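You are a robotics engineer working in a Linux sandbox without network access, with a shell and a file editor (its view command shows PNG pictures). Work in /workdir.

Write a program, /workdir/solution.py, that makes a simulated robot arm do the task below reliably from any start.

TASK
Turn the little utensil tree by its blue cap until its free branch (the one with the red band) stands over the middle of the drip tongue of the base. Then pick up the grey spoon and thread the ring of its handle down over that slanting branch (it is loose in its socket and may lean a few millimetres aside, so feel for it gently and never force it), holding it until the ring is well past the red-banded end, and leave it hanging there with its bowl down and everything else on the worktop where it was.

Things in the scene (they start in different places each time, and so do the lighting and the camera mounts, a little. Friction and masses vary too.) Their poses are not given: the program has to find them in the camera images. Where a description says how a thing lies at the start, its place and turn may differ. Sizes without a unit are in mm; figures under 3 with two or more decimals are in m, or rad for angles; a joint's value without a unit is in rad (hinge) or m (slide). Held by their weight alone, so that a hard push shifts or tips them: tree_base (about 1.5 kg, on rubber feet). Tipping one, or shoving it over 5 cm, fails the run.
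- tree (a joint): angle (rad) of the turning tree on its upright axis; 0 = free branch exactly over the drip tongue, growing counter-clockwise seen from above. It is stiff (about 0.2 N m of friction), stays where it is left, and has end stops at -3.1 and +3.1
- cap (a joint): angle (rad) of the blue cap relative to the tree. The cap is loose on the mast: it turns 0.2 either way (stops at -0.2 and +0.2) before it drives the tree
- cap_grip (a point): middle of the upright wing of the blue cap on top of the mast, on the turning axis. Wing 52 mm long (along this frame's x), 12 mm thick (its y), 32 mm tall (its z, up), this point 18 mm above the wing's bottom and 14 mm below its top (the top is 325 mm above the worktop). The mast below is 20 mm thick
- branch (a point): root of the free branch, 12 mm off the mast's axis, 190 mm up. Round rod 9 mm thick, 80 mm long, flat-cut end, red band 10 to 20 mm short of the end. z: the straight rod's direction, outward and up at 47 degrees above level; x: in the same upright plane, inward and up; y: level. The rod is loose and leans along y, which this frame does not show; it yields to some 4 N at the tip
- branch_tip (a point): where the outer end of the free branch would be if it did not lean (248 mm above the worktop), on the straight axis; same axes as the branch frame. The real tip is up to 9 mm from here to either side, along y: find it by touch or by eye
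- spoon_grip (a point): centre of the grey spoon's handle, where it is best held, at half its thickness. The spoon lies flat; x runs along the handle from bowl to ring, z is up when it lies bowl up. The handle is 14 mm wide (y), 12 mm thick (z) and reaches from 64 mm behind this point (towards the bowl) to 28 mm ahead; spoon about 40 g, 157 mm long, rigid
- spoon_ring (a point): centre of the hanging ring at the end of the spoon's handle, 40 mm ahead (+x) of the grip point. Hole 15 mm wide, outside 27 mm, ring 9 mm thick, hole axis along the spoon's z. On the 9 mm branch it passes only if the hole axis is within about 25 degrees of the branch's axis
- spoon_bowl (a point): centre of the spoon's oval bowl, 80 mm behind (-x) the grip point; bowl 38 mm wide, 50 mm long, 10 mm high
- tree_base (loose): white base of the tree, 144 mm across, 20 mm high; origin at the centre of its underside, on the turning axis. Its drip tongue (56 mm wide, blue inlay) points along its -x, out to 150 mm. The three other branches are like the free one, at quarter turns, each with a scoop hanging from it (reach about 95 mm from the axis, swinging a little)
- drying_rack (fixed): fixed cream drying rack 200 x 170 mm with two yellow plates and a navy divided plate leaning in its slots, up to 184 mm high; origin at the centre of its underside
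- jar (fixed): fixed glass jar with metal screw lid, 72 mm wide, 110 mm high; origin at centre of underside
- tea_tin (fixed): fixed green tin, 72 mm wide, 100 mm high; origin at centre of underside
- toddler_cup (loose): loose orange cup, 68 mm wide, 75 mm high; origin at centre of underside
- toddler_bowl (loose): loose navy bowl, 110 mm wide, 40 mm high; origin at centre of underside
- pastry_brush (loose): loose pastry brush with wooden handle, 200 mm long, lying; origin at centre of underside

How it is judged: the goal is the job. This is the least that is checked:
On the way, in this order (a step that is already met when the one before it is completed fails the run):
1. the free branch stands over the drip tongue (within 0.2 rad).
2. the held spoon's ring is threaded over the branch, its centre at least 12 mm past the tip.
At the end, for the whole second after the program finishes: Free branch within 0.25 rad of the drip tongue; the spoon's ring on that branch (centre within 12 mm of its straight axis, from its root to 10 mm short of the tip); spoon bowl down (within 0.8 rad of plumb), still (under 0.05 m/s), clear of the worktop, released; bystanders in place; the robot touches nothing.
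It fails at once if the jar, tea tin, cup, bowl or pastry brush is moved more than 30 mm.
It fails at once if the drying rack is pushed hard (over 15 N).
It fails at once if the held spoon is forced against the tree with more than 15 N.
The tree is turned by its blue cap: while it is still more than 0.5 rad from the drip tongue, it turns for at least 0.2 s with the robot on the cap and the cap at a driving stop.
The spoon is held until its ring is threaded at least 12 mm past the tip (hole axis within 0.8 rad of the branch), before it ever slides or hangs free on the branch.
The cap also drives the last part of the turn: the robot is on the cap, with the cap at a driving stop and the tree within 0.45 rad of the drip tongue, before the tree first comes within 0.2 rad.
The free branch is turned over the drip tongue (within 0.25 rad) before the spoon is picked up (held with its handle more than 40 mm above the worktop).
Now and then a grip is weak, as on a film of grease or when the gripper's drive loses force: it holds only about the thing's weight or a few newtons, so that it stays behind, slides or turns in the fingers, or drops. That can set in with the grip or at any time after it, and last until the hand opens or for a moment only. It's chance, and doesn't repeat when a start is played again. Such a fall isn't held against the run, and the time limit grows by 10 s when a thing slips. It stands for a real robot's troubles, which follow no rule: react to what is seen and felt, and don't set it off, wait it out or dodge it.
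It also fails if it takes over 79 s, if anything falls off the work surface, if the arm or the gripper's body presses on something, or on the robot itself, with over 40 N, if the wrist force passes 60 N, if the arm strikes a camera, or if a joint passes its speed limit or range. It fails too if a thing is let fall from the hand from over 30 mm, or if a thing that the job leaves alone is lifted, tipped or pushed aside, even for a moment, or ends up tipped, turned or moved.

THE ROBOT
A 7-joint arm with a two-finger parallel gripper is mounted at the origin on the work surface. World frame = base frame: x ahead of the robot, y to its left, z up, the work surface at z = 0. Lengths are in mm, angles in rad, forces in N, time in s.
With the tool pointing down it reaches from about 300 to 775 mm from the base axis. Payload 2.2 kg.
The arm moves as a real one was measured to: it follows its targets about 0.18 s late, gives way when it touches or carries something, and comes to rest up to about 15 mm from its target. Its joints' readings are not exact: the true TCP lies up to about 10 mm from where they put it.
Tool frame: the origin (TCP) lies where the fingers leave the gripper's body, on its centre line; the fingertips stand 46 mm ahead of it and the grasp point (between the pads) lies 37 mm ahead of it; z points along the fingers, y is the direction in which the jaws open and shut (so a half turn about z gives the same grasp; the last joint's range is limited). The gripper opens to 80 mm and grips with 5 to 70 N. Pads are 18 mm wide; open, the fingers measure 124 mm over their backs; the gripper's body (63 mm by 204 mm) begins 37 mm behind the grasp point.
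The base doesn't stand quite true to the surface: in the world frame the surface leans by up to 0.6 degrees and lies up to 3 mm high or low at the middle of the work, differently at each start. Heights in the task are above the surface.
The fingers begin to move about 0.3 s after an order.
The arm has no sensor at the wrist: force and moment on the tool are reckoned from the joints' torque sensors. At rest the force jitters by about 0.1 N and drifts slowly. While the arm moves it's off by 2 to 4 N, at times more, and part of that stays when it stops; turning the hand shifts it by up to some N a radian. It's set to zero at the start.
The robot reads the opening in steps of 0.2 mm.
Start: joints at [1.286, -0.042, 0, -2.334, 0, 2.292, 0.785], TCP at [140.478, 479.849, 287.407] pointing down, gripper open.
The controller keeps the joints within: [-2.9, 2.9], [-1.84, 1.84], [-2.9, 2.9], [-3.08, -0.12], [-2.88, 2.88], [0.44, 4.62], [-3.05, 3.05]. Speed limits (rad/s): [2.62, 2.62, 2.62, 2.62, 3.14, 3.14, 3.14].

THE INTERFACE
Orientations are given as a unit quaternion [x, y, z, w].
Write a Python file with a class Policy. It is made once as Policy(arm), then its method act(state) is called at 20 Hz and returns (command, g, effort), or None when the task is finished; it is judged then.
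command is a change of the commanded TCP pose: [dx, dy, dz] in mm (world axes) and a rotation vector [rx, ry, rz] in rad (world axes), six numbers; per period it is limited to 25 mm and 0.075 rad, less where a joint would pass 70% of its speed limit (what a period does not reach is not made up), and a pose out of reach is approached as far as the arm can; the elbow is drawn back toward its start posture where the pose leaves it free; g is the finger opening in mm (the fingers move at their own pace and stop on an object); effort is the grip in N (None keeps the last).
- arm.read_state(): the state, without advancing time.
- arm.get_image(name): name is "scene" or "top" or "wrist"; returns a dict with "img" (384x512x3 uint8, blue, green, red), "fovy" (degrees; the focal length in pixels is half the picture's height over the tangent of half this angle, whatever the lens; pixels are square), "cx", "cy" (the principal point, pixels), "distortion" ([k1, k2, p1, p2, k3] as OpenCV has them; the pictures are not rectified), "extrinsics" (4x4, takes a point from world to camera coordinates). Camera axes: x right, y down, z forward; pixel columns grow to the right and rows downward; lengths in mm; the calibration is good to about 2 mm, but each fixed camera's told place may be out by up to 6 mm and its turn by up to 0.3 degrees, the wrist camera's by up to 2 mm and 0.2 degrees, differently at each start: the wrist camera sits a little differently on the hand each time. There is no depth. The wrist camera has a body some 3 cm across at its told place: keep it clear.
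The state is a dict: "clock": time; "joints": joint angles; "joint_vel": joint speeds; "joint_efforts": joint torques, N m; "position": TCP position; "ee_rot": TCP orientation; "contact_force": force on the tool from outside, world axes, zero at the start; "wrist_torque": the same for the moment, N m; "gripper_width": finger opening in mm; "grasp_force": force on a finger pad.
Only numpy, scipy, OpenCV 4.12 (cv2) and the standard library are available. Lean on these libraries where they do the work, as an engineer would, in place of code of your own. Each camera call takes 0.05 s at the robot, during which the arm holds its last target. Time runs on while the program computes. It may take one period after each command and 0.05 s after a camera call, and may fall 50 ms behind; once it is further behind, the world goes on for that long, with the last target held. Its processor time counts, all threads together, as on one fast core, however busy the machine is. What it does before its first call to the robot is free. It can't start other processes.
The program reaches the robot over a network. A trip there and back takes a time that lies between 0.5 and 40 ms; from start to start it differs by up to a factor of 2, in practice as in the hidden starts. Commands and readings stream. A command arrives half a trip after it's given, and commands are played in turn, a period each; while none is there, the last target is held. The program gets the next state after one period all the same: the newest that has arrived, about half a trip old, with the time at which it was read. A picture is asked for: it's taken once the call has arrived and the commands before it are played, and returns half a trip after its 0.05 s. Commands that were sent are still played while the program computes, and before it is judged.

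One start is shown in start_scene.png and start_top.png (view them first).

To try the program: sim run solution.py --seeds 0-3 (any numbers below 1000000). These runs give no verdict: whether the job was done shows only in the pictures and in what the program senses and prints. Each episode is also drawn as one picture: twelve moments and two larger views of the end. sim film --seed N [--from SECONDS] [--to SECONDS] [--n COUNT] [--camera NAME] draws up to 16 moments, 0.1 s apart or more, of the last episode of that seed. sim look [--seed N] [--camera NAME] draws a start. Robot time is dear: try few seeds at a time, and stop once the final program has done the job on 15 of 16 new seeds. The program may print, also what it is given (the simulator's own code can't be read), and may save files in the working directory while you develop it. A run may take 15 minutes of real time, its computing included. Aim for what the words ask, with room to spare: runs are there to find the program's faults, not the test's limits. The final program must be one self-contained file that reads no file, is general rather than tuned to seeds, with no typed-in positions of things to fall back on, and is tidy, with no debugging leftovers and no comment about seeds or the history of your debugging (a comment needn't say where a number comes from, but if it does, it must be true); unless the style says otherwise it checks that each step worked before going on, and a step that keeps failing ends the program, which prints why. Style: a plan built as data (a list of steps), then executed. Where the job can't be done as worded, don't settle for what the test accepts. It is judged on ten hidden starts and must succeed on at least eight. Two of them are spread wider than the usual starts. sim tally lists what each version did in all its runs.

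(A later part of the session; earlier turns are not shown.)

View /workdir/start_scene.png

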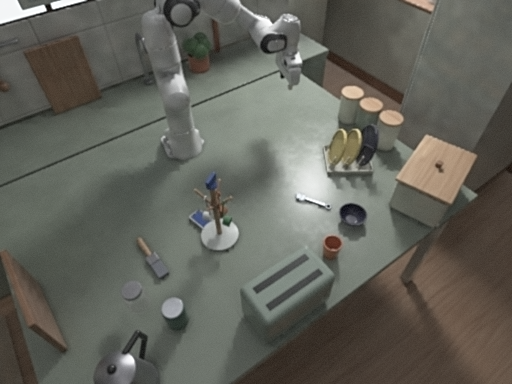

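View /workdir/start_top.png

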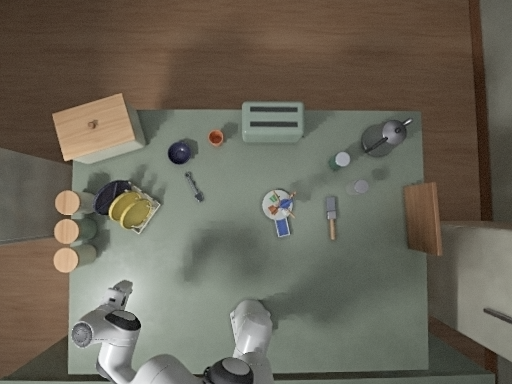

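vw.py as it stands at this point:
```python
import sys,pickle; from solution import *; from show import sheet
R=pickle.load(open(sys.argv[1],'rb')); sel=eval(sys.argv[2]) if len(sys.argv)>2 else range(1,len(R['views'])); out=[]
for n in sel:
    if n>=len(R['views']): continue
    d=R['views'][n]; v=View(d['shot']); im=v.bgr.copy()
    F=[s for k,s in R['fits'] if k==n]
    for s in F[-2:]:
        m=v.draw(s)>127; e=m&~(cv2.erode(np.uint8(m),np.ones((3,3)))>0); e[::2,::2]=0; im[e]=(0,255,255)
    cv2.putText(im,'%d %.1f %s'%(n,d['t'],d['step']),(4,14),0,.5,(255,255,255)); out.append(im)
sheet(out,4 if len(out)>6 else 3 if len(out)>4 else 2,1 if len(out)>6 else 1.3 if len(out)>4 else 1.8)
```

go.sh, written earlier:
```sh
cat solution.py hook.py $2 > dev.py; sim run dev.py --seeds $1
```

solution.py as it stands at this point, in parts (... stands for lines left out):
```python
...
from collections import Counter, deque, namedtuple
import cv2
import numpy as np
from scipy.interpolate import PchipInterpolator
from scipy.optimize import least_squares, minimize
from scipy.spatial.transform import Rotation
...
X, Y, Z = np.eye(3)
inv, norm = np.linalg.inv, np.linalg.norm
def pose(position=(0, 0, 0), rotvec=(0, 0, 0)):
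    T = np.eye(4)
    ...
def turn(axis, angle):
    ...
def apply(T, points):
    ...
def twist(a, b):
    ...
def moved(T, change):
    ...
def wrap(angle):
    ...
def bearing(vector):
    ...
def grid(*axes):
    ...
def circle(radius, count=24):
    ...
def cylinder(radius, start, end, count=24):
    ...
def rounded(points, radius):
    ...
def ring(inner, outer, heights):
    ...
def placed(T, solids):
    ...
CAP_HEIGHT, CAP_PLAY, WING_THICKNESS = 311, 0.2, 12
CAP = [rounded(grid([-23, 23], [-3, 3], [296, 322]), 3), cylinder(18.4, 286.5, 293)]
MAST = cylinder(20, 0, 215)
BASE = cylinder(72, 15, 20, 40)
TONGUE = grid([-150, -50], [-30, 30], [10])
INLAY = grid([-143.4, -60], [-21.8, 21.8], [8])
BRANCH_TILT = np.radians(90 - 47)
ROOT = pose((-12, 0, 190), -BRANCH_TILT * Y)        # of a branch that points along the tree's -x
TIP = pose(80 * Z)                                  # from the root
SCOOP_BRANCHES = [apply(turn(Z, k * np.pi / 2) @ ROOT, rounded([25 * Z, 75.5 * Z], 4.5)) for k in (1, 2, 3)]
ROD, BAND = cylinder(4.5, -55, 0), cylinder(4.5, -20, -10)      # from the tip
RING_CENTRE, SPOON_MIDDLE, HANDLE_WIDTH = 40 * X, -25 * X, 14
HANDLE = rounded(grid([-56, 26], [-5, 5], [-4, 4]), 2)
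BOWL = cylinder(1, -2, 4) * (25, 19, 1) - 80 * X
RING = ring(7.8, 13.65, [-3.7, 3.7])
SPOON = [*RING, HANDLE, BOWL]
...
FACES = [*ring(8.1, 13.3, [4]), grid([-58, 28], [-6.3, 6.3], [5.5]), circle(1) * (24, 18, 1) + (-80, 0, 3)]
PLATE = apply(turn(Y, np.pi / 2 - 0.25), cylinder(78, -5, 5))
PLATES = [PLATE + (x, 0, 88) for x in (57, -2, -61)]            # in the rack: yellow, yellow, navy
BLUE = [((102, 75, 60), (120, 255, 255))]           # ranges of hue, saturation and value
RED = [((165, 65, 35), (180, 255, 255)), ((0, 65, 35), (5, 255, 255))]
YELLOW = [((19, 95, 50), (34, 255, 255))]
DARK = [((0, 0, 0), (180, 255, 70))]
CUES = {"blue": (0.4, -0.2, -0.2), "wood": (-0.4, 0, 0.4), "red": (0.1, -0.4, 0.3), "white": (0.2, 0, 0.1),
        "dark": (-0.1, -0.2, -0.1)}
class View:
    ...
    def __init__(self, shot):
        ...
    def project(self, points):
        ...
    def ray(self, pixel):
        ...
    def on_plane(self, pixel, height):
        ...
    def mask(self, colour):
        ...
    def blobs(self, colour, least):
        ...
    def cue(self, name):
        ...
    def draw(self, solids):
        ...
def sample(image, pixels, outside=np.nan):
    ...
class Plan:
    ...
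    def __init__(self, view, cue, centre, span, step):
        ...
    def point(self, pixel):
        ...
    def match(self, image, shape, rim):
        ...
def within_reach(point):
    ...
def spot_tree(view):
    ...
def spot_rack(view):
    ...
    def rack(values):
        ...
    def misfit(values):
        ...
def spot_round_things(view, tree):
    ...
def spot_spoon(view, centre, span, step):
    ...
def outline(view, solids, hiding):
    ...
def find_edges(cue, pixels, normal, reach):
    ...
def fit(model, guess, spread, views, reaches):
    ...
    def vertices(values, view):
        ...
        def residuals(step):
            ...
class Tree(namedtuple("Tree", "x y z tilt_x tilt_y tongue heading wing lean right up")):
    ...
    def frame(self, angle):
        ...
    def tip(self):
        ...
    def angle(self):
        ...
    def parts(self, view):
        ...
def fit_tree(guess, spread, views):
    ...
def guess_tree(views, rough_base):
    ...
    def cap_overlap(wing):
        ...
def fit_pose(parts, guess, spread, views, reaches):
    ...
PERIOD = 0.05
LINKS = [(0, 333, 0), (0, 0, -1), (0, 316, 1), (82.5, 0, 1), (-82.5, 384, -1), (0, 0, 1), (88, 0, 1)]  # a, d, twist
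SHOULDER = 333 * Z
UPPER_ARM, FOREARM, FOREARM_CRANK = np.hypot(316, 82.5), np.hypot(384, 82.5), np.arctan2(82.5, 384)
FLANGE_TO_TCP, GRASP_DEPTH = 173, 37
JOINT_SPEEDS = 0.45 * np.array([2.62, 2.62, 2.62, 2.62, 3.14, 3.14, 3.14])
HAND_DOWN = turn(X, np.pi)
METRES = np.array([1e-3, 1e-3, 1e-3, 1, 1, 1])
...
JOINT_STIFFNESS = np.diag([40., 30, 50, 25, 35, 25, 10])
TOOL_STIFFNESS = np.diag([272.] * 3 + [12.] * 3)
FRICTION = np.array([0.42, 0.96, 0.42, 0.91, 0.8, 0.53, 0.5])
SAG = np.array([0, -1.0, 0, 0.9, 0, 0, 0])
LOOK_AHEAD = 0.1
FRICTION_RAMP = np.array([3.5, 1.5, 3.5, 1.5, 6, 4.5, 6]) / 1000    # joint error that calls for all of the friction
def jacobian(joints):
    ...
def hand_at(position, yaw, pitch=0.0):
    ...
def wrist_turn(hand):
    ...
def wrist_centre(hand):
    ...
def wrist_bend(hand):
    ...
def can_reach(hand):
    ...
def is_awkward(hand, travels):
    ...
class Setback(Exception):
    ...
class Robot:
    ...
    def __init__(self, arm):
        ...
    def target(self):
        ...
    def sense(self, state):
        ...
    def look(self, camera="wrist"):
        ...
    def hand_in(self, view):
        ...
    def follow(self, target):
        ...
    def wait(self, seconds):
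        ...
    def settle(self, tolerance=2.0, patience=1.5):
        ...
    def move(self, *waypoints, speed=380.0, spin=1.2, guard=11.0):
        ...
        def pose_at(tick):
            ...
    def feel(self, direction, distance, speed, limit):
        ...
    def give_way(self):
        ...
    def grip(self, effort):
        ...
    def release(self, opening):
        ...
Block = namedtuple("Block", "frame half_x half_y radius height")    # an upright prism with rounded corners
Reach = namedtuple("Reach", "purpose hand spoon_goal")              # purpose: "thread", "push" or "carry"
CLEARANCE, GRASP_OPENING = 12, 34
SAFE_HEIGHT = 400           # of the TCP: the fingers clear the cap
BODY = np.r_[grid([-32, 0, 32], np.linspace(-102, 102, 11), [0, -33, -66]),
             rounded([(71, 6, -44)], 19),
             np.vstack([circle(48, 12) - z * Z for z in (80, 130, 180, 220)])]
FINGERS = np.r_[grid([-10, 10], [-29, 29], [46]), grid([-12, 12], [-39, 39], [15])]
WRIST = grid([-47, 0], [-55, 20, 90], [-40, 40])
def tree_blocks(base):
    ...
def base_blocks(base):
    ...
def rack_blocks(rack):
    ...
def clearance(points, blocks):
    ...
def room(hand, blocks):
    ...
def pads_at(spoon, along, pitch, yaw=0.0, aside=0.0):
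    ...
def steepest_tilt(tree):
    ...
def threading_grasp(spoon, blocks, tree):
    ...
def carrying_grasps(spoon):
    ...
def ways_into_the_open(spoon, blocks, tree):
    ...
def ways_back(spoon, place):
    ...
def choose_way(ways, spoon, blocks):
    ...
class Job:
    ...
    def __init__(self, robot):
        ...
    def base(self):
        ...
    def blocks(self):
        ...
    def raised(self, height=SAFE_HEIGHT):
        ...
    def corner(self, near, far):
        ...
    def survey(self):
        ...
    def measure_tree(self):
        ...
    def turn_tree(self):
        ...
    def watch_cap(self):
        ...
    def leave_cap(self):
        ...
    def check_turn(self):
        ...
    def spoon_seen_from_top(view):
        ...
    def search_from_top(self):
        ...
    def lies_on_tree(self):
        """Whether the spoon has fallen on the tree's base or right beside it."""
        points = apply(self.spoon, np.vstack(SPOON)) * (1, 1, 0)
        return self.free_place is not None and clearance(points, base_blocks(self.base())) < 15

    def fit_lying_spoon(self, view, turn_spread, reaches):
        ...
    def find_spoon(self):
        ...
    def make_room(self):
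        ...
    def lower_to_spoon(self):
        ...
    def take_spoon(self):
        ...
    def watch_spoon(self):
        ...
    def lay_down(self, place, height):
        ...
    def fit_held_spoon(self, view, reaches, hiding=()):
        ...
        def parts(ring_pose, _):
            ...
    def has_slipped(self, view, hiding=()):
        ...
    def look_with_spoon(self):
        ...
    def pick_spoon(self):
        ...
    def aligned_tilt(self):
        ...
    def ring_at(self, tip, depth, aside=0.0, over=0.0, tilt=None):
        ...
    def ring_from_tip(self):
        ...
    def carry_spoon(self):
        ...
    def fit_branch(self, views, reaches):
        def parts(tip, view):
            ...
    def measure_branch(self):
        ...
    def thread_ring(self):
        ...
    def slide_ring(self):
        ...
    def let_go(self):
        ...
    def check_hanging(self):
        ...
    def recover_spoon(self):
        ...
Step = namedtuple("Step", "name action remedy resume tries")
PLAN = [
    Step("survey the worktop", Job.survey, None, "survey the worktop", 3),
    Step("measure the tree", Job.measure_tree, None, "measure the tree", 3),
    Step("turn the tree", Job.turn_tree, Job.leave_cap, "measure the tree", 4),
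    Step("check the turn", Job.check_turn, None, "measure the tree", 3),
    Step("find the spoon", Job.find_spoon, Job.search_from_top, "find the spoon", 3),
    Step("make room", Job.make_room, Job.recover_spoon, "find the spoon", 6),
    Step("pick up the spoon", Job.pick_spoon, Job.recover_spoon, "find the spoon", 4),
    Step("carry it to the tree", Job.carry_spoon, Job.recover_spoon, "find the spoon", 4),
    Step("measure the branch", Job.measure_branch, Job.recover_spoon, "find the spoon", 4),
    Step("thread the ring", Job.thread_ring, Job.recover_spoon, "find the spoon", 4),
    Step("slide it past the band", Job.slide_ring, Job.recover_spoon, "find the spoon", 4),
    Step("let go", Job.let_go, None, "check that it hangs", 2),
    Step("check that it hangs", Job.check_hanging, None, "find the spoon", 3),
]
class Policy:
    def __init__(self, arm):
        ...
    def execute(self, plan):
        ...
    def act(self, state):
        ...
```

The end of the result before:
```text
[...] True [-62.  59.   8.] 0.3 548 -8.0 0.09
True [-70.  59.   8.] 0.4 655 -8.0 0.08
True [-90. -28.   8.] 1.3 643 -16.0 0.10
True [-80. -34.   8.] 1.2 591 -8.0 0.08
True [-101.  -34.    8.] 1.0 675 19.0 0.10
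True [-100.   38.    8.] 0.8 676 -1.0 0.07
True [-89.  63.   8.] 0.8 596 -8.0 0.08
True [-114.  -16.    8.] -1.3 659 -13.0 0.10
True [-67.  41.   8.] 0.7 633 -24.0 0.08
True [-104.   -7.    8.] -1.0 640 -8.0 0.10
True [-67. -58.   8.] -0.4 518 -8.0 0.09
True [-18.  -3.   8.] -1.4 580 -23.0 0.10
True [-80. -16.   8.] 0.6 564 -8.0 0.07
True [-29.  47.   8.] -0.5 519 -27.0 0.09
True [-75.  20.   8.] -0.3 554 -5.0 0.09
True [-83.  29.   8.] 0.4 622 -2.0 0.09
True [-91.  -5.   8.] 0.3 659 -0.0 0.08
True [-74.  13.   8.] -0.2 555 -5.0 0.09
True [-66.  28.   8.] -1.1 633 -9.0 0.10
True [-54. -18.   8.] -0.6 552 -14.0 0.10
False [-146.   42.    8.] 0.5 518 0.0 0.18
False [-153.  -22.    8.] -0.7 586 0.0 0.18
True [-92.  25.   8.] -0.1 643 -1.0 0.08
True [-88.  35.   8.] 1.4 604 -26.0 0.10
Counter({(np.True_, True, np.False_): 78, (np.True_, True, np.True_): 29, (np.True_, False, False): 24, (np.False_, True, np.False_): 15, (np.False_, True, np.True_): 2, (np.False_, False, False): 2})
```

```bash
cd /workdir && python3 - <<'E'
s=open('solution.py').read()
s=s.replace('''        points = apply(self.spoon, np.vstack(SPOON)) * (1, 1, 0)
        return self.free_place is not None and clearance(points, base_blocks(self.base())) < 15
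''','''        fallen = self.free_place is not None and norm((self.spoon - self.free_place)[:2, 3]) > 25
        return fallen and clearance(apply(self.spoon, np.vstack(SPOON)) * (1, 1, 0), base_blocks(self.base())) < 15
''')
open('solution.py','w').write(s)
E
sh go.sh 9,56,63,70 2>&1 | grep -v '^    fit'
```

```text
seed 9: ran (46.19 s, 1.14 s of it while the program computed)
  peaks (forces smoothed over 0.04 s; joint_speed as a share of its limit): {'wrist_N': 8.7, 'joint_speed': 0.44}
  printed:
    0.1 survey the worktop [ 1.29 -0.04  0.   -2.33 -0.    2.29  0.79] w80.6 f0
    0.1 measure the tree [ 1.29 -0.04  0.   -2.33 -0.    2.29  0.79] w80.6 f0
        fit measure the tree [1, 2] [ 657.54 -144.54  313.3    -0.02   -0.      0.1     2.12    2.27    0.08    1.03   -0.33] [0.97 0.88 0.82 0.94 0.85] 0.05s
        angle 2.022 cap 0.149
    6.1 turn the tree [-0.12  0.39 -0.09 -1.44  0.04  1.82 -1.1 ] w79.9 f0
    13.3 check the turn [-0.08  0.4  -0.16 -1.57  0.05  1.97  0.66] w32.5 f0
        fit check the turn [3] [ 657.92 -144.58  312.78   -0.02   -0.      0.1     0.1    -0.1     0.07    1.03   -0.33] [0.87 0.87 0.89 1.   0.83] 0.02s
        angle -0.000 cap -0.202
    14.1 find the spoon [-0.11  0.37 -0.12 -1.48  0.03  1.86  0.67] w79.9 f0
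        fit find the spoon [4] [-0.42  1.34 -1.43 -0.   -0.    0.06] [1.] 0.00s
    15.7 make room [ 0.05  0.12  0.05 -1.86 -0.01  2.07  0.79] w79.9 f0
        fit make room [5] [-4.54  5.19 -1.98 -0.   -0.    0.01] [0.95] 0.02s
        reach carry
    24.1 find the spoon [ 0.07  0.6   0.01 -2.15 -0.02  2.76  0.83] w29.3 f0
        fit find the spoon [6] [-0.36 -0.51 -1.07 -0.   -0.    0.05] [1.] 0.00s
    26.0 make room [ 0.07 -0.04  0.01 -2.05 -0.    2.1   0.79] w79.9 f0
        reach thread
    26.0 pick up the spoon [ 0.07 -0.04  0.01 -2.05 -0.    2.1   0.79] w79.9 f0
        fit pick up the spoon [7] [-5.41  3.2  -0.84 -0.    0.    0.01] [0.94] 0.02s
        fit pick up the spoon [8] [-0.42 -1.25  1.02 -0.01  0.01 -0.  ] [0.91 0.86] 0.02s
        ring in hand [58.74  1.19 27.78] pitch 0.29
    31.9 carry it to the tree [ 0.07  0.58  0.   -1.91  0.    2.2   0.81] w13.5 f45
    34.3 measure the branch [ 0.01 -0.04 -0.26 -2.47  0.62  2.78 -0.15] w13.5 f45
        fit measure the branch [9] [-0.14  0.01 -0.11 -0.    0.   -0.  ] [0.92 0.43] 0.02s
        fit measure the branch [9] [-3.04 -1.61  1.65  0.    0.   -0.  ] [0.91 0.56] 0.01s
        fit measure the branch [10] [-0.21  0.01 -0.21  0.    0.01 -0.  ] [0.86 0.35] 0.01s
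        fit measure the branch [9, 10] [-0.56 -0.21  2.16 -0.    0.01 -0.  ] [0.76 0.48] 0.02s
    36.2 thread the ring [-0.16  0.08 -0.17 -2.35  0.71  2.74 -0.3 ] w13.5 f45
        fit thread the ring [11] [-0.04  0.01  0.05 -0.   -0.01 -0.01] [0.93 0.47] 0.01s
        fit thread the ring [12] [ 0.18  0.68 -0.57 -0.    0.    0.  ] [0.71] 0.01s
        fit thread the ring [12] [-0.01 -0.03  0.07  0.   -0.01 -0.01] [0.9  0.43] 0.01s
        ring from tip [ -0.76  -0.57 -14.99] cam r 78
    39.6 slide it past the band [-0.29  0.15  0.03 -2.34  0.72  2.82 -0.28] w13.5 f45
        ring from tip [  0.07  -0.31 -37.79] cam r 63
    41.6 let go [-0.35  0.22  0.11 -2.3   0.72  2.86 -0.28] w13.5 f45
    43.5 check that it hangs [-0.42  0.06  0.13 -2.39  0.67  2.79 -0.25] w49.9 f0
        fit check that it hangs [13] [-1.25 -4.8   3.64  0.02 -0.03  0.08] [0.69] 0.01s
        fit check that it hangs [14] [-0.04 -6.19  2.34 -0.02 -0.02  0.06] [0.69] 0.01s
        fit check that it hangs [15] [ 2.31 -6.09  2.99 -0.02 -0.01  0.06] [0.74] 0.01s
        fit check that it hangs [16] [-0.04 -6.04  2.76 -0.01 -0.02  0.06] [0.71] 0.01s
    The spoon hangs on the free branch.
    d/run_662_-131.pkl
seed 56: ran (64.84 s, 1.28 s of it while the program computed)
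  peaks (forces smoothed over 0.04 s; joint_speed as a share of its limit): {'wrist_N': 8.62, 'joint_speed': 0.5}
  printed:
    0.1 survey the worktop [ 1.29 -0.04  0.   -2.33 -0.    2.29  0.79] w80.6 f0
    0.1 measure the tree [ 1.29 -0.04  0.   -2.33 -0.    2.29  0.79] w80.6 f0
        fit measure the tree [1, 2] [ 612.64 -163.8   313.32   -0.02   -0.      0.06    1.86    1.76    0.03    0.79    0.74] [0.97 0.9  0.75 1.   0.84] 0.06s
        angle 1.799 cap -0.096
    6.0 turn the tree [-0.11  0.25 -0.16 -1.65  0.05  1.88 -1.13] w79.9 f0
    12.5 check the turn [-0.14  0.27 -0.13 -1.76  0.02  2.03  0.67] w36.4 f0
        fit check the turn [3] [ 613.2  -163.92  313.3    -0.02   -0.01    0.06    0.05   -0.15    0.02    0.79    0.74] [0.88 0.87 0.64 1.   0.84] 0.03s
        angle -0.002 cap -0.201
    13.5 find the spoon [-0.17  0.24 -0.09 -1.67  0.01  1.92  0.68] w79.9 f0
        fit find the spoon [4] [-0.5   1.14 -2.73  0.   -0.    0.05] [1.] 0.01s
    16.2 make room [ 0.33 -0.21  0.28 -2.23  0.07  2.12  0.73] w79.9 f0
        fit make room [5] [-3.32 -0.8  -0.54  0.    0.    0.  ] [0.72] 0.02s
        reach push
    23.1 find the spoon [ 0.69  0.46 -0.01 -2.33  1.75  2.91 -1.45] w33.9 f0
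        fit find the spoon [6] [-1.35  0.16 -2.5   0.   -0.    0.03] [1.] 0.00s
    25.8 make room [ 0.45 -0.3   0.11 -2.32  0.04  2.13  0.75] w79.9 f0
        reach thread
    25.8 pick up the spoon [ 0.45 -0.3   0.11 -2.32  0.04  2.13  0.75] w79.9 f0
        fit pick up the spoon [7] [-6.33 -3.39 -1.01  0.   -0.    0.01] [0.92] 0.02s
        fit pick up the spoon [8] [-0.56 -0.88  0.8   0.01  0.   -0.  ] [0.89 0.82] 0.02s
        ring in hand [62.18  0.76 24.32] pitch 0.37
    32.4 carry it to the tree [ 0.37  0.38  0.14 -2.3   0.34  2.41  1.37] w13.5 f45
    34.9 measure the branch [ 0.09 -0.16 -0.41 -2.61  0.23  2.8   0.2 ] w13.3 f45
        fit measure the branch [9] [ 0.26  0.09  1.39 -0.01 -0.06 -0.  ] [0.93 0.44] 0.02s
    35.1 s, measure the branch: the spoon has slipped in the fingers
        fit measure the branch [10] [ 0.26  0.11  1.4  -0.01 -0.06 -0.  ] [0.94 0.46] 0.01s
    42.0 find the spoon [ 0.33  0.53  0.18 -2.26  0.31  2.52  1.37] w28.9 f1
        fit find the spoon [11] [ 0.18 -0.51 -3.04  0.   -0.    0.03] [1.] 0.01s
    44.6 make room [ 0.5  -0.3   0.07 -2.33  0.03  2.12  0.78] w79.9 f0
        reach thread
    44.6 pick up the spoon [ 0.5  -0.3   0.07 -2.33  0.03  2.12  0.78] w79.9 f0
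        fit pick up the spoon [12] [-6.46 -3.53 -0.51  0.   -0.    0.02] [0.94] 0.02s
        fit pick up the spoon [13] [-0.15 -0.81  0.99  0.   -0.    0.  ] [0.89 0.8 ] 0.02s
        ring in hand [61.94  0.87 23.98] pitch 0.37
    51.2 carry it to the tree [ 0.37  0.38  0.13 -2.29  0.34  2.4   1.36] w13.5 f45
    53.8 measure the branch [ 0.09 -0.16 -0.41 -2.6   0.23  2.79  0.19] w13.5 f45
        fit measure the branch [14] [-0.05  0.05 -0.09 -0.01  0.   -0.  ] [0.96 0.53] 0.01s
        fit measure the branch [14] [-2.51 -1.69  2.54 -0.   -0.   -0.  ] [0.97 0.69] 0.01s
        fit measure the branch [15] [-0.13  0.07 -0.17 -0.01  0.01 -0.  ] [0.91 0.47] 0.01s
        fit measure the branch [14, 15] [-0.86 -0.35  1.02 -0.   -0.   -0.  ] [0.79 0.6 ] 0.02s
    55.1 thread the ring [-0.01 -0.05 -0.36 -2.51  0.41  2.79 -0.02] w13.5 f45
        fit thread the ring [16] [-0.02  0.07 -0.06 -0.01 -0.   -0.  ] [0.95 0.5 ] 0.02s
        fit thread the ring [17] [ 1.05  0.26  0.72  0.   -0.    0.  ] [0.93] 0.01s
        fit thread the ring [17] [-0.05  0.11 -0.17  0.01  0.   -0.  ] [0.94 0.48] 0.01s
        ring from tip [ -1.79  -0.04 -16.57] cam r 72
    58.6 slide it past the band [-0.19  0.05 -0.1  -2.49  0.5   2.87 -0.04] w13.5 f45
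        ring from tip [ -0.18  -0.38 -38.08] cam r 57
    60.6 let go [-0.28  0.12 -0.   -2.44  0.52  2.9  -0.05] w13.5 f45
    62.5 check that it hangs [-0.34 -0.05  0.01 -2.53  0.45  2.82 -0.01] w49.9 f0
        fit check that it hangs [18] [-2.12 -1.   -1.21  0.03  0.02  0.01] [0.74] 0.01s
        fit check that it hangs [19] [-1.87 -1.   -0.86  0.01  0.02  0.01] [0.76] 0.01s
        fit check that it hangs [20] [-1.37 -1.05 -0.48  0.02  0.01  0.  ] [0.77] 0.01s
    The spoon hangs on the free branch.
    d/run_613_-160.pkl
seed 63: ran (19.02 s, 1.88 s of it while the program computed)
  peaks (forces smoothed over 0.04 s; joint_speed as a share of its limit): {'wrist_N': 3.56, 'joint_speed': 0.37}
  printed:
    0.1 survey the worktop [ 1.29 -0.04  0.   -2.33  0.    2.29  0.79] w80.6 f0
    0.1 measure the tree [ 1.29 -0.04  0.   -2.33  0.    2.29  0.79] w80.6 f0
        fit measure the tree [1, 2] [516.57 -25.33 315.26  -0.01  -0.01  -0.11   1.25   1.13  -0.03  -1.14  -0.34] [1.   0.86 0.8  0.96 0.81] 0.04s
        angle 1.361 cap -0.115
    5.3 turn the tree [ 0.27 -0.16 -0.31 -2.14 -0.05  1.99 -0.69] w79.9 f0
    11.0 check the turn [-0.02 -0.08 -0.03 -2.2  -0.02  2.12  1.07] w32.5 f0
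        fit check the turn [3] [516.43 -25.55 315.26  -0.01  -0.01  -0.11  -0.11  -0.32  -0.03  -1.14  -0.34] [0.88 0.86 0.92 1.   0.84] 0.02s
        angle 0.001 cap -0.212
    11.8 find the spoon [-0.02 -0.13 -0.03 -2.12 -0.02  2.01  1.07] w79.5 f0
        fit find the spoon [4] [ 1.26  0.66 -1.11 -0.   -0.    0.07] [1.] 0.00s
    13.1 make room [ 0.07 -0.02  0.06 -2.03  0.    2.1   0.79] w79.9 f0
    13.1 s, make room: there is no room for the hand beside the spoon
    13.4 find the spoon [ 0.07 -0.02  0.06 -2.02  0.    2.1   0.79] w79.9 f0
        fit find the spoon [5] [ 1.54  1.8  -1.09 -0.   -0.    0.07] [1.] 0.00s
    14.2 make room [ 0.08  0.04  0.06 -1.95  0.    2.1   0.79] w79.9 f0
    14.2 s, make room: there is no room for the hand beside the spoon
    14.6 find the spoon [ 0.08  0.04  0.06 -1.95  0.    2.1   0.79] w79.9 f0
        fit find the spoon [6] [ 1.36  2.42 -0.82 -0.    0.    0.06] [1.] 0.01s
    15.1 make room [ 0.09  0.04  0.05 -1.95  0.    2.1   0.79] w79.9 f0
    15.1 s, make room: there is no room for the hand beside the spoon
    15.4 find the spoon [ 0.09  0.04  0.05 -1.95  0.    2.1   0.79] w79.9 f0
        fit find the spoon [7] [ 1.11  2.34 -0.54 -0.    0.    0.06] [1.] 0.00s
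    15.9 make room [ 0.09  0.04  0.05 -1.95  0.    2.09  0.79] w79.9 f0
    15.9 s, make room: there is no room for the hand beside the spoon
    16.2 find the spoon [ 0.09  0.04  0.04 -1.95  0.    2.09  0.79] w79.9 f0
        fit find the spoon [8] [ 1.23  2.38 -0.21 -0.    0.    0.06] [1.] 0.00s
    16.7 make room [ 0.1   0.04  0.04 -1.95  0.    2.09  0.79] w79.9 f0
    16.7 s, make room: there is no room for the hand beside the spoon
    17.0 find the spoon [ 0.1   0.04  0.04 -1.95  0.    2.09  0.79] w79.9 f0
        fit find the spoon [9] [ 1.17  2.41  0.07 -0.    0.    0.06] [1.] 0.01s
    17.5 make room [ 0.1   0.04  0.03 -1.95  0.    2.09  0.79] w79.9 f0
    17.5 s, make room: there is no room for the hand beside the spoon
    Stopping: 'make room' has not worked in 6 tries.
    d/run_506_-26.pkl
seed 70: ran (56.28 s, 1.21 s of it while the program computed)
  peaks (forces smoothed over 0.04 s; joint_speed as a share of its limit): {'wrist_N': 10.65, 'joint_speed': 0.62}
  printed:
    0.1 survey the worktop [ 1.29 -0.04  0.   -2.33 -0.    2.29  0.79] w80.6 f0
    0.1 measure the tree [ 1.29 -0.04  0.   -2.33  0.    2.29  0.79] w80.6 f0
        fit measure the tree [1, 2] [ 539.69 -217.4   309.08   -0.01   -0.01    0.24    2.29    2.27   -0.06   -1.75   -0.33] [0.95 0.87 0.8  0.97 0.82] 0.06s
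        angle 2.055 cap -0.016
    5.9 turn the tree [-0.09  0.06 -0.28 -1.89  0.02  1.95 -1.35] w79.9 f0
    12.9 check the turn [-0.3   0.11 -0.09 -1.98  0.01  2.11  0.38] w32.5 f0
        fit check the turn [3] [ 540.32 -217.16  308.99   -0.01   -0.01    0.23    0.23    0.03   -0.06   -1.75   -0.33] [0.86 0.85 0.7  0.96 0.85] 0.02s
        angle -0.004 cap -0.204
    13.9 find the spoon [-0.31  0.07 -0.07 -1.9   0.    1.99  0.38] w79.9 f0
        fit find the spoon [4] [ 1.33 -1.62 -3.   -0.   -0.   -0.06] [0.99] 0.00s
    16.4 make room [ 0.25 -0.27  0.36 -2.28  0.12  2.12  0.69] w79.9 f0
        fit make room [5] [-2.26 -2.47 -2.65 -0.    0.    0.  ] [0.91] 0.02s
        reach push
    23.1 find the spoon [ 0.04  0.5   0.51 -2.61  0.15  3.34  0.  ] w33.9 f0
        fit find the spoon [6] [-0.22  2.54 -3.16 -0.   -0.    0.05] [1.] 0.01s
    26.6 make room [-0.1  -0.47  0.61 -2.4   0.33  2.08  0.53] w79.9 f0
        reach thread
    26.6 pick up the spoon [-0.1  -0.47  0.61 -2.4   0.33  2.08  0.53] w79.9 f0
        fit pick up the spoon [7] [-4.03 -0.62 -1.95  0.   -0.    0.01] [0.87] 0.02s
    32.8 s, pick up the spoon: the fingers do not hold the spoon
    33.6 find the spoon [ 0.23  0.47  0.25 -2.34  0.42  2.49  1.38] w46.0 f0
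        fit find the spoon [8] [ 1.51  1.26 -2.76 -0.   -0.    0.04] [1.] 0.01s
    36.3 make room [ 0.49 -0.37  0.09 -2.39  0.04  2.12  0.77] w79.9 f0
        reach thread
    36.3 pick up the spoon [ 0.49 -0.37  0.09 -2.39  0.04  2.12  0.77] w79.9 f0
        fit pick up the spoon [9] [-3.63 -1.74 -2.1   0.   -0.    0.01] [0.85] 0.02s
        fit pick up the spoon [10] [ 0.48  1.5   2.07  0.03 -0.    0.  ] [0.88 0.77] 0.02s
        ring in hand [63.4  -1.41 16.04] pitch 0.45
    43.1 carry it to the tree [ 0.31  0.35  0.17 -2.36  0.47  2.41  1.37] w13.5 f45
    45.9 measure the branch [ 0.   -0.29 -0.55 -2.71  0.02  2.74  0.04] w13.5 f45
        fit measure the branch [11] [-0.03  0.15 -0.13 -0.01  0.01  0.  ] [0.87 0.47] 0.01s
        fit measure the branch [11] [-2.5  -1.29  2.65 -0.01  0.   -0.  ] [0.96 0.55] 0.01s
        fit measure the branch [12] [-0.13  0.21 -0.28 -0.01  0.01  0.  ] [0.87 0.52] 0.01s
        fit measure the branch [11, 12] [-0.96 -0.41  0.53  0.   -0.   -0.  ] [0.8  0.49] 0.02s
    47.2 thread the ring [-0.07 -0.13 -0.5  -2.59  0.26  2.75 -0.19] w13.5 f45
        fit thread the ring [13] [-0.01  0.17 -0.07 -0.01  0.    0.  ] [0.9  0.52] 0.01s
        fit thread the ring [14] [ 1.3   0.02  0.52  0.   -0.    0.  ] [0.8] 0.00s
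        fit thread the ring [14] [ 0.04  0.2  -0.09 -0.    0.01  0.  ] [0.86 0.5 ] 0.01s
        ring from tip [ -1.57   0.38 -16.06] cam r 66
    50.4 slide it past the band [-0.28 -0.03 -0.2  -2.59  0.41  2.82 -0.25] w13.5 f45
        ring from tip [ -0.61  -0.34 -33.88] cam r 53
    52.1 let go [-0.36  0.03 -0.1  -2.56  0.46  2.85 -0.28] w13.5 f45
    53.9 check that it hangs [-0.45 -0.13 -0.07 -2.62  0.37  2.76 -0.24] w49.9 f0
        fit check that it hangs [15] [-1.67  2.62  0.84 -0.03  0.01 -0.08] [0.84] 0.01s
        fit check that it hangs [16] [-1.9   2.88  0.95 -0.03  0.01 -0.08] [0.89] 0.01s
        fit check that it hangs [17] [-1.54  2.88  0.87 -0.02  0.01 -0.08] [0.88] 0.01s
    The spoon hangs on the free branch.
    d/run_538_-204.pkl
seed 9 drawn, picture: /workdir/pics/film_18_9.png
seed 56 drawn, picture: /workdir/pics/film_18_56.png
seed 63 drawn, picture: /workdir/pics/film_18_63.png
seed 70 drawn, picture: /workdir/pics/film_18_70.png
4 run
```

```bash
cd /workdir && python3 - <<'E'
import pickle,numpy as np
np.set_printoptions(precision=1,suppress=True,linewidth=170)
for f,a,b in (('d/run_613_-160.pkl',30,42.2),('d/run_538_-204.pkl',30,34)):
    R=pickle.load(open(f,'rb')); print(f)
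    for i,(st,t,c,n,fo) in enumerate(R['log']):
        if a<st['clock']<b and i%2==0: print('%.2f'%st['clock'],n[:10],np.array(st['position']),'w%.1f f%.1f'%(st['gripper_width'],st['grasp_force']),np.array(st['contact_force']))
E
python3 vw.py d/run_506_-26.pkl "[0,4]"
```

View /workdir/m.png

View /workdir/pics/film_18_70.png

```text
d/run_613_-160.pkl
30.03 pick up th [408.9 252.4  52.1] w33.9 f0.0 [-3.   0.3 -0.6]
30.13 pick up th [409.5 253.   51.2] w33.9 f0.0 [-2.9  0.4 -0.4]
30.23 pick up th [409.3 253.   49.1] w33.9 f0.0 [-2.7  0.1  0.3]
30.33 pick up th [409.  252.9  46.5] w33.9 f3.5 [-2.9 -0.5  6.3]
30.43 pick up th [409.3 252.9  46.4] w33.9 f3.8 [-6.  -2.4  7.8]
30.53 pick up th [409.5 253.1  47.6] w33.9 f0.0 [-2.9  0.  -0.2]
30.63 pick up th [409.8 253.4  48.2] w33.9 f0.0 [-2.5 -0.1 -0.8]
30.73 pick up th [409.7 253.5  48.2] w33.9 f0.0 [-2.5 -0.2 -1.1]
30.83 pick up th [409.6 253.7  48.2] w33.9 f0.0 [-2.4 -0.2 -1.1]
30.93 pick up th [409.5 253.7  48.2] w33.9 f0.0 [-2.5 -0.2 -1. ]
31.03 pick up th [409.5 253.8  48.2] w33.9 f0.0 [-2.4 -0.2 -1.1]
31.13 pick up th [409.5 253.9  48.3] w28.6 f0.0 [-2.5 -0.2 -1. ]
31.23 pick up th [409.5 253.8  48.3] w19.0 f0.0 [-2.4 -0.4 -1. ]
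31.33 pick up th [409.5 253.8  48.3] w13.5 f45.0 [-2.4 -0.3 -1.1]
31.43 pick up th [409.5 253.9  48.3] w13.5 f45.0 [-2.4 -0.4 -1.5]
31.53 pick up th [409.4 253.7  48.3] w13.5 f45.0 [-2.2 -0.2 -1.2]
31.63 pick up th [409.5 253.6  48.3] w13.5 f45.0 [-2.2 -0.1 -1.6]
31.73 pick up th [409.6 253.7  48.6] w13.5 f45.0 [-2.4 -0.  -1.9]
31.83 pick up th [409.8 254.   51.3] w13.5 f45.0 [-2.4 -0.2 -2.6]
31.93 pick up th [410.5 255.   58.9] w13.5 f45.0 [-2.8 -0.  -2.9]
32.03 pick up th [411.6 256.3  72.1] w13.5 f45.0 [-2.6 -0.8 -2.1]
32.13 pick up th [412.7 257.   87.6] w13.5 f45.0 [-1.9 -0.4 -1.8]
32.23 pick up th [413.  256.6 100.2] w13.5 f45.0 [-2.8  0.  -1.1]
32.33 pick up th [412.5 255.2 105.7] w13.5 f45.0 [-2.4 -0.5 -0.7]
32.49 carry it t [409.3 253.6 102.8] w13.5 f45.0 [-1.8 -0.5 -0. ]
32.59 carry it t [408.7 253.3 101.9] w13.5 f45.0 [-1.8 -0.3  0.2]
32.69 carry it t [408.7 253.3 102.5] w14.0 f6.0 [-1.8  0.1 -0.2]
32.79 carry it t [408.8 253.4 105.8] w13.3 f45.0 [-2.8 -0.2 -2. ]
32.89 carry it t [408.4 254.  115.8] w13.3 f45.0 [-2.9 -0.5 -3.2]
32.99 carry it t [408.3 254.6 136.9] w13.3 f45.0 [-2.6 -1.2 -2.8]
33.09 carry it t [408.6 254.8 170.2] w13.3 f45.0 [-2.1 -1.4 -2.6]
33.19 carry it t [409.  254.8 211.6] w13.3 f45.0 [-1.4 -0.8 -2. ]
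33.29 carry it t [408.6 254.5 252. ] w13.3 f45.0 [-2.9 -0.3 -0. ]
33.39 carry it t [408.8 254.7 283. ] w13.3 f45.0 [-1.6  0.7  1.1]
33.49 carry it t [409.4 252.9 294.7] w13.3 f45.0 [-3.2  1.4 -0.1]
33.59 carry it t [411.4 243.7 293.5] w13.3 f45.0 [-3.6  2.7 -0.3]
33.69 carry it t [418.1 223.3 289.1] w13.3 f45.0 [-3.4  2.  -1.6]
33.79 carry it t [429.7 191.3 285.7] w13.3 f45.0 [-3.1  0.9 -1.7]
33.89 carry it t [442.9 150.5 284.5] w13.3 f45.0 [-1.8  0.9 -0.8]
33.99 carry it t [453.6 106.1 285.2] w13.3 f45.0 [-1.4  0.2 -0.7]
34.09 carry it t [459.4  64.3 286.4] w13.3 f45.0 [-1.9 -1.1 -0.3]
34.19 carry it t [461.   28.5 287.3] w13.3 f45.0 [-3.5 -0.2 -0.8]
34.29 carry it t [461.2  -2.5 287.6] w13.3 f45.0 [-3.3  0.2 -0.6]
34.39 carry it t [461.2 -32.6 286.9] w13.3 f45.0 [-3.8  0.8 -1.4]
34.49 carry it t [461.1 -63.  285.5] w13.3 f45.0 [-2.4  0.2 -1.9]
34.59 carry it t [459.9 -91.5 284.3] w13.3 f45.0 [-3.7 -0.1 -0.7]
34.69 carry it t [ 459.  -117.4  282.2] w13.3 f45.0 [-4.   0.1 -2.2]
34.79 carry it t [ 458.1 -137.3  279.6] w13.3 f45.0 [-3.2 -1.3 -2.6]
34.89 measure th [ 458.4 -147.4  277.9] w13.3 f45.0 [-4.1 -1.9 -1.3]
34.99 measure th [ 460.3 -148.8  277.7] w13.3 f45.0 [-4.2 -1.1 -0.8]
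35.09 measure th [ 461.9 -147.1  277.8] w13.3 f45.0 [-3.8 -0.8 -1.2]
35.26 measure th [ 461.9 -147.4  277.9] w13.3 f45.0 [-3.8 -0.9 -1.3]
35.36 measure th [ 461.7 -147.4  278. ] w13.3 f45.0 [-3.9 -0.8 -1.1]
35.46 measure th [ 461.4 -146.5  277.8] w13.3 f45.0 [-3.9 -1.  -1.6]
35.56 measure th [ 461.4 -146.1  278. ] w13.3 f45.0 [-3.9 -1.1 -1.5]
35.72 measure th [ 461.2 -146.9  278.4] w13.3 f45.0 [-3.8 -0.4 -1.4]
35.82 measure th [ 461.2 -146.9  278.5] w13.3 f45.0 [-3.9 -0.6 -1.8]
35.92 measure th [ 461.3 -145.9  278.7] w13.3 f45.0 [-3.7 -1.1 -1.7]
36.02 measure th [ 461.2 -142.5  278.6] w13.3 f45.0 [-3.4 -1.7 -1.6]
36.12 measure th [ 461.2 -133.6  278.3] w13.3 f45.0 [-3.6 -1.6 -1.8]
36.22 measure th [ 461.3 -116.4  278.1] w13.3 f45.0 [-3.8 -2.2 -0.8]
36.32 measure th [460.3 -91.4 277.8] w13.3 f45.0 [-1.9 -1.5 -0.7]
36.42 measure th [457.3 -62.2 277.3] w13.3 f45.0 [-3.2 -0.  -1.2]
36.52 measure th [454.7 -34.2 278.2] w13.3 f45.0 [-2.8 -0.5 -1.3]
36.62 measure th [453.1  -6.7 280.4] w13.3 f45.0 [-2.6 -0.5 -0.3]
36.72 measure th [450.3  20.4 282. ] w13.3 f45.0 [-3.2 -1.  -0.3]
36.82 measure th [447.2  47.4 282.3] w13.3 f45.0 [-2.8 -0.8 -0.2]
36.92 measure th [443.5  75.3 282. ] w13.3 f45.0 [-2.  -1.1 -1.1]
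37.02 measure th [438.2 106.9 281.6] w13.3 f45.0 [-2.1 -1.7  0.3]
37.12 measure th [431.3 142.1 281.7] w13.3 f45.0 [-1.8 -1.8 -0.5]
37.22 measure th [423.4 178.1 281.9] w13.3 f45.0 [-2.1  0.1 -0.5]
37.32 measure th [416.  210.9 281.7] w13.3 f45.0 [-1.1  0.1 -1. ]
37.42 measure th [410.2 236.5 280.9] w13.3 f45.0 [-1.8 -0.6 -1.9]
37.52 measure th [407.4 251.3 279.4] w13.3 f45.0 [-2.2  1.2 -0.4]
37.62 measure th [407.1 253.2 275. ] w13.3 f45.0 [-2.   0.2  0.8]
37.72 measure th [408.8 251.4 264.6] w13.3 f45.0 [-2.5  0.1  2.3]
37.82 measure th [409.4 251.8 244. ] w13.3 f45.0 [-3.3 -1.   1.9]
37.92 measure th [408.6 252.6 214.1] w13.3 f45.0 [-1.9 -0.8  0.8]
38.02 measure th [407.4 252.7 181.6] w13.3 f45.0 [-1.4 -0.3 -0.6]
38.12 measure th [406.6 252.2 155. ] w13.3 f45.0 [-1.5  0.6 -1.2]
38.22 measure th [407.2 250.8 139.8] w13.3 f45.0 [-2.3  0.7 -0.9]
38.32 measure th [408.3 250.1 137.2] w13.3 f45.0 [-3.4 -0.3  0.3]
38.42 measure th [409.1 251.5 140.4] w13.3 f45.0 [-2.8 -1.4 -0.1]
38.52 measure th [409.8 253.1 143.8] w13.3 f45.0 [-2.7 -1.3 -0. ]
38.62 measure th [409.7 253.4 144. ] w13.3 f45.0 [-3.1 -1.2 -0.3]
38.72 measure th [409.9 253.  142.1] w13.3 f45.0 [-2.7 -1.   0.7]
38.82 measure th [410.  252.7 138.4] w13.3 f45.0 [-2.7 -0.6  1.1]
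38.92 measure th [409.9 252.6 133.2] w13.3 f45.0 [-3.3 -0.6  1.1]
39.02 measure th [409.4 253.  127.8] w13.3 f45.0 [-2.6 -0.7  0.6]
39.12 measure th [409.5 253.  122.6] w13.3 f45.0 [-2.7 -0.6  1.1]
39.22 measure th [410.  252.7 117.5] w13.3 f45.0 [-2.8 -0.6  0.7]
39.32 measure th [410.  252.8 112.6] w13.3 f45.0 [-2.9 -0.5  1. ]
39.42 measure th [409.9 252.9 107.7] w13.3 f45.0 [-3.  -0.4  0.9]
39.52 measure th [410.  252.9 102.9] w13.3 f45.0 [-3.3 -1.1  0.7]
39.62 measure th [409.9 253.1  98. ] w13.3 f45.0 [-3.5 -1.2  0.6]
39.72 measure th [409.9 253.   93.2] w13.3 f45.0 [-3.5 -1.1  0.2]
39.82 measure th [410.  252.9  88.3] w13.3 f45.0 [-3.2 -1.6  0.4]
39.92 measure th [410.  252.9  83.4] w13.3 f45.0 [-3.1 -2.  -0.1]
40.02 measure th [410.1 252.8  78.5] w13.3 f45.0 [-3.  -2.  -0.2]
40.12 measure th [410.1 252.7  73.6] w13.3 f45.0 [-3.  -1.8  0.1]
40.22 measure th [410.1 252.6  68.7] w13.3 f45.0 [-2.6 -1.   0.1]
40.32 measure th [409.3 252.3  64.4] w13.3 f45.0 [-2.7 -1.2 -0.6]
40.42 measure th [408.6 252.1  62.5] w14.0 f8.0 [-2.8 -1.2 -1.2]
40.52 measure th [409.8 252.7  63.2] w14.0 f8.0 [-2.8 -1.2 -0.9]
40.62 measure th [410.2 252.9  63.4] w13.7 f8.0 [-3.1 -1.2 -1.2]
40.72 measure th [410.2 252.8  63.3] w13.7 f8.0 [-3.1 -1.1 -1.2]
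40.82 measure th [410.3 252.9  62.9] w13.7 f8.0 [-3.2 -1.3 -0.8]
40.92 measure th [410.5 253.   61.4] w13.7 f8.0 [-2.8 -1.  -0.7]
41.02 measure th [410.5 252.9  58.7] w13.7 f8.0 [-2.9 -1.  -0.6]
41.12 measure th [410.3 252.8  55.2] w13.7 f8.0 [-3.1 -1.  -0.4]
41.22 measure th [410.2 252.7  51.8] w13.7 f8.0 [-2.9 -1.   1.6]
41.32 measure th [410.3 252.7  49.2] w14.0 f8.0 [-2.3 -0.8  1.9]
41.42 measure th [410.4 252.7  46.9] w14.0 f8.3 [-2.2 -1.   2.2]
41.52 measure th [411.3 253.1  46.6] w14.0 f7.8 [-2.6 -0.8  4. ]
41.62 measure th [411.8 253.3  46.7] w14.0 f8.3 [-3.3 -1.4  2.7]
41.72 measure th [411.9 253.3  46.9] w14.0 f8.6 [-2.7 -1.2  1.1]
41.82 measure th [411.9 253.3  46.9] w15.6 f0.6 [-2.8 -1.5  1.8]
41.92 measure th [411.8 253.3  46.9] w24.0 f0.8 [-2.9 -1.6  2.1]
42.02 find the s [411.7 253.2  46.8] w32.1 f0.9 [-3.  -1.9  2.2]
42.12 find the s [411.8 253.2  46.9] w33.7 f0.7 [-2.8 -1.8  1.6]
d/run_538_-204.pkl
30.07 pick up th [395.7 236.2  85.9] w64.3 f0.0 [ 1.6 -2.9 -0.7]
30.18 pick up th [389.4 238.9  79.7] w54.3 f0.0 [ 0.1 -2.7 -0.4]
30.27 pick up th [387.3 240.2  72.7] w44.4 f0.0 [ 0.9 -1.9 -0.1]
30.38 pick up th [386.7 239.3  64.2] w36.0 f0.0 [ 1.  -1.7 -0.6]
30.48 pick up th [386.4 238.7  55.9] w34.1 f0.0 [ 0.7 -2.3 -0.7]
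30.57 pick up th [385.9 238.6  49.8] w34.1 f0.0 [ 0.9 -1.5 -1.7]
30.68 pick up th [385.2 238.3  48.8] w33.9 f0.0 [ 0.2 -2.2 -1.4]
30.77 pick up th [385.7 238.5  49.3] w33.9 f0.0 [ 0.2 -1.9 -1.7]
30.88 pick up th [386.2 238.6  49.4] w33.9 f0.0 [-0.1 -2.5 -1.8]
30.98 pick up th [387.1 239.1  48.6] w33.9 f0.0 [ 0.1 -2.1 -1.8]
31.07 pick up th [387.2 239.1  46.7] w33.9 f0.0 [-0.  -1.9 -1.4]
31.18 pick up th [386.6 238.7  44.1] w33.9 f0.0 [ 0.3 -1.4 -0.9]
31.27 pick up th [386.9 238.9  42.8] w33.9 f4.0 [-2.8 -3.9  7.7]
31.38 pick up th [386.9 238.9  43.4] w33.9 f1.2 [-0.7 -2.9  1.1]
31.48 pick up th [387.3 238.9  44.2] w33.9 f0.0 [ 0.9 -1.4 -1.1]
31.57 pick up th [387.3 238.9  44.3] w33.9 f0.0 [ 0.7 -1.3 -1.5]
31.68 pick up th [387.3 238.9  44.3] w33.9 f0.0 [ 0.5 -1.3 -1.5]
31.77 pick up th [387.3 238.9  44.3] w33.9 f0.0 [ 0.5 -1.3 -1.4]
31.88 pick up th [387.4 238.9  44.3] w33.9 f0.0 [ 0.6 -1.4 -1.6]
31.98 pick up th [387.3 239.   44.3] w31.8 f0.0 [ 0.6 -1.2 -1.5]
32.08 pick up th [387.4 238.9  44.3] w23.1 f0.0 [ 0.5 -1.2 -1.4]
32.17 pick up th [387.4 238.9  44.3] w13.7 f43.7 [ 0.4 -1.3  0.7]
32.27 pick up th [387.4 238.9  44.3] w13.5 f45.0 [ 0.5 -1.3 -1.4]
32.38 pick up th [387.4 238.9  44.3] w14.0 f10.7 [ 0.6 -1.2 -0.8]
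32.48 pick up th [387.4 239.   44.4] w14.0 f3.1 [ 0.5 -1.3 -1.6]
32.58 pick up th [387.3 238.9  44.9] w14.0 f3.1 [ 0.8 -1.7 -1.7]
32.67 pick up th [387.5 239.1  47.9] w14.0 f3.1 [ 0.8 -1.6 -2.8]
32.77 pick up th [388.5 239.7  56. ] w11.2 f0.0 [ 0.3 -1.4 -3.3]
32.88 pick up th [390.  240.6  69.3] w1.4 f0.0 [ 0.9 -1.  -2.9]
32.98 pick up th [392.1 241.4  81.5] w0.5 f0.0 [ 0.4 -1.5  1.1]
33.08 pick up th [392.8 242.2  78.7] w0.5 f0.0 [ 0.7 -1.9  0.7]
33.17 pick up th [390.2 241.3  68.7] w2.5 f0.0 [-0.6 -1.5 -0.2]
33.27 pick up th [387.8 239.7  60.4] w11.2 f0.0 [-0.4 -1.6 -0.5]
33.38 pick up th [387.6 238.7  58.7] w21.1 f0.0 [ 0.3 -1.9  0.4]
33.48 pick up th [388.  239.   59.6] w31.1 f0.0 [-0.4 -1.9 -0.3]
33.58 pick up th [388.2 239.5  60.4] w41.2 f0.0 [-0.1 -1.9 -0.7]
33.67 find the s [388.4 239.7  60.9] w48.5 f0.0 [-0.2 -2.1 -0.6]
33.77 find the s [388.5 239.7  61.1] w49.9 f0.0 [-0.4 -2.  -0.7]
33.88 find the s [389.  239.8  61.7] w49.9 f0.0 [ 0.  -2.  -0.9]
33.98 find the s [389.5 239.9  65.4] w52.2 f0.0 [ 0.5 -1.9 -2.8]
```

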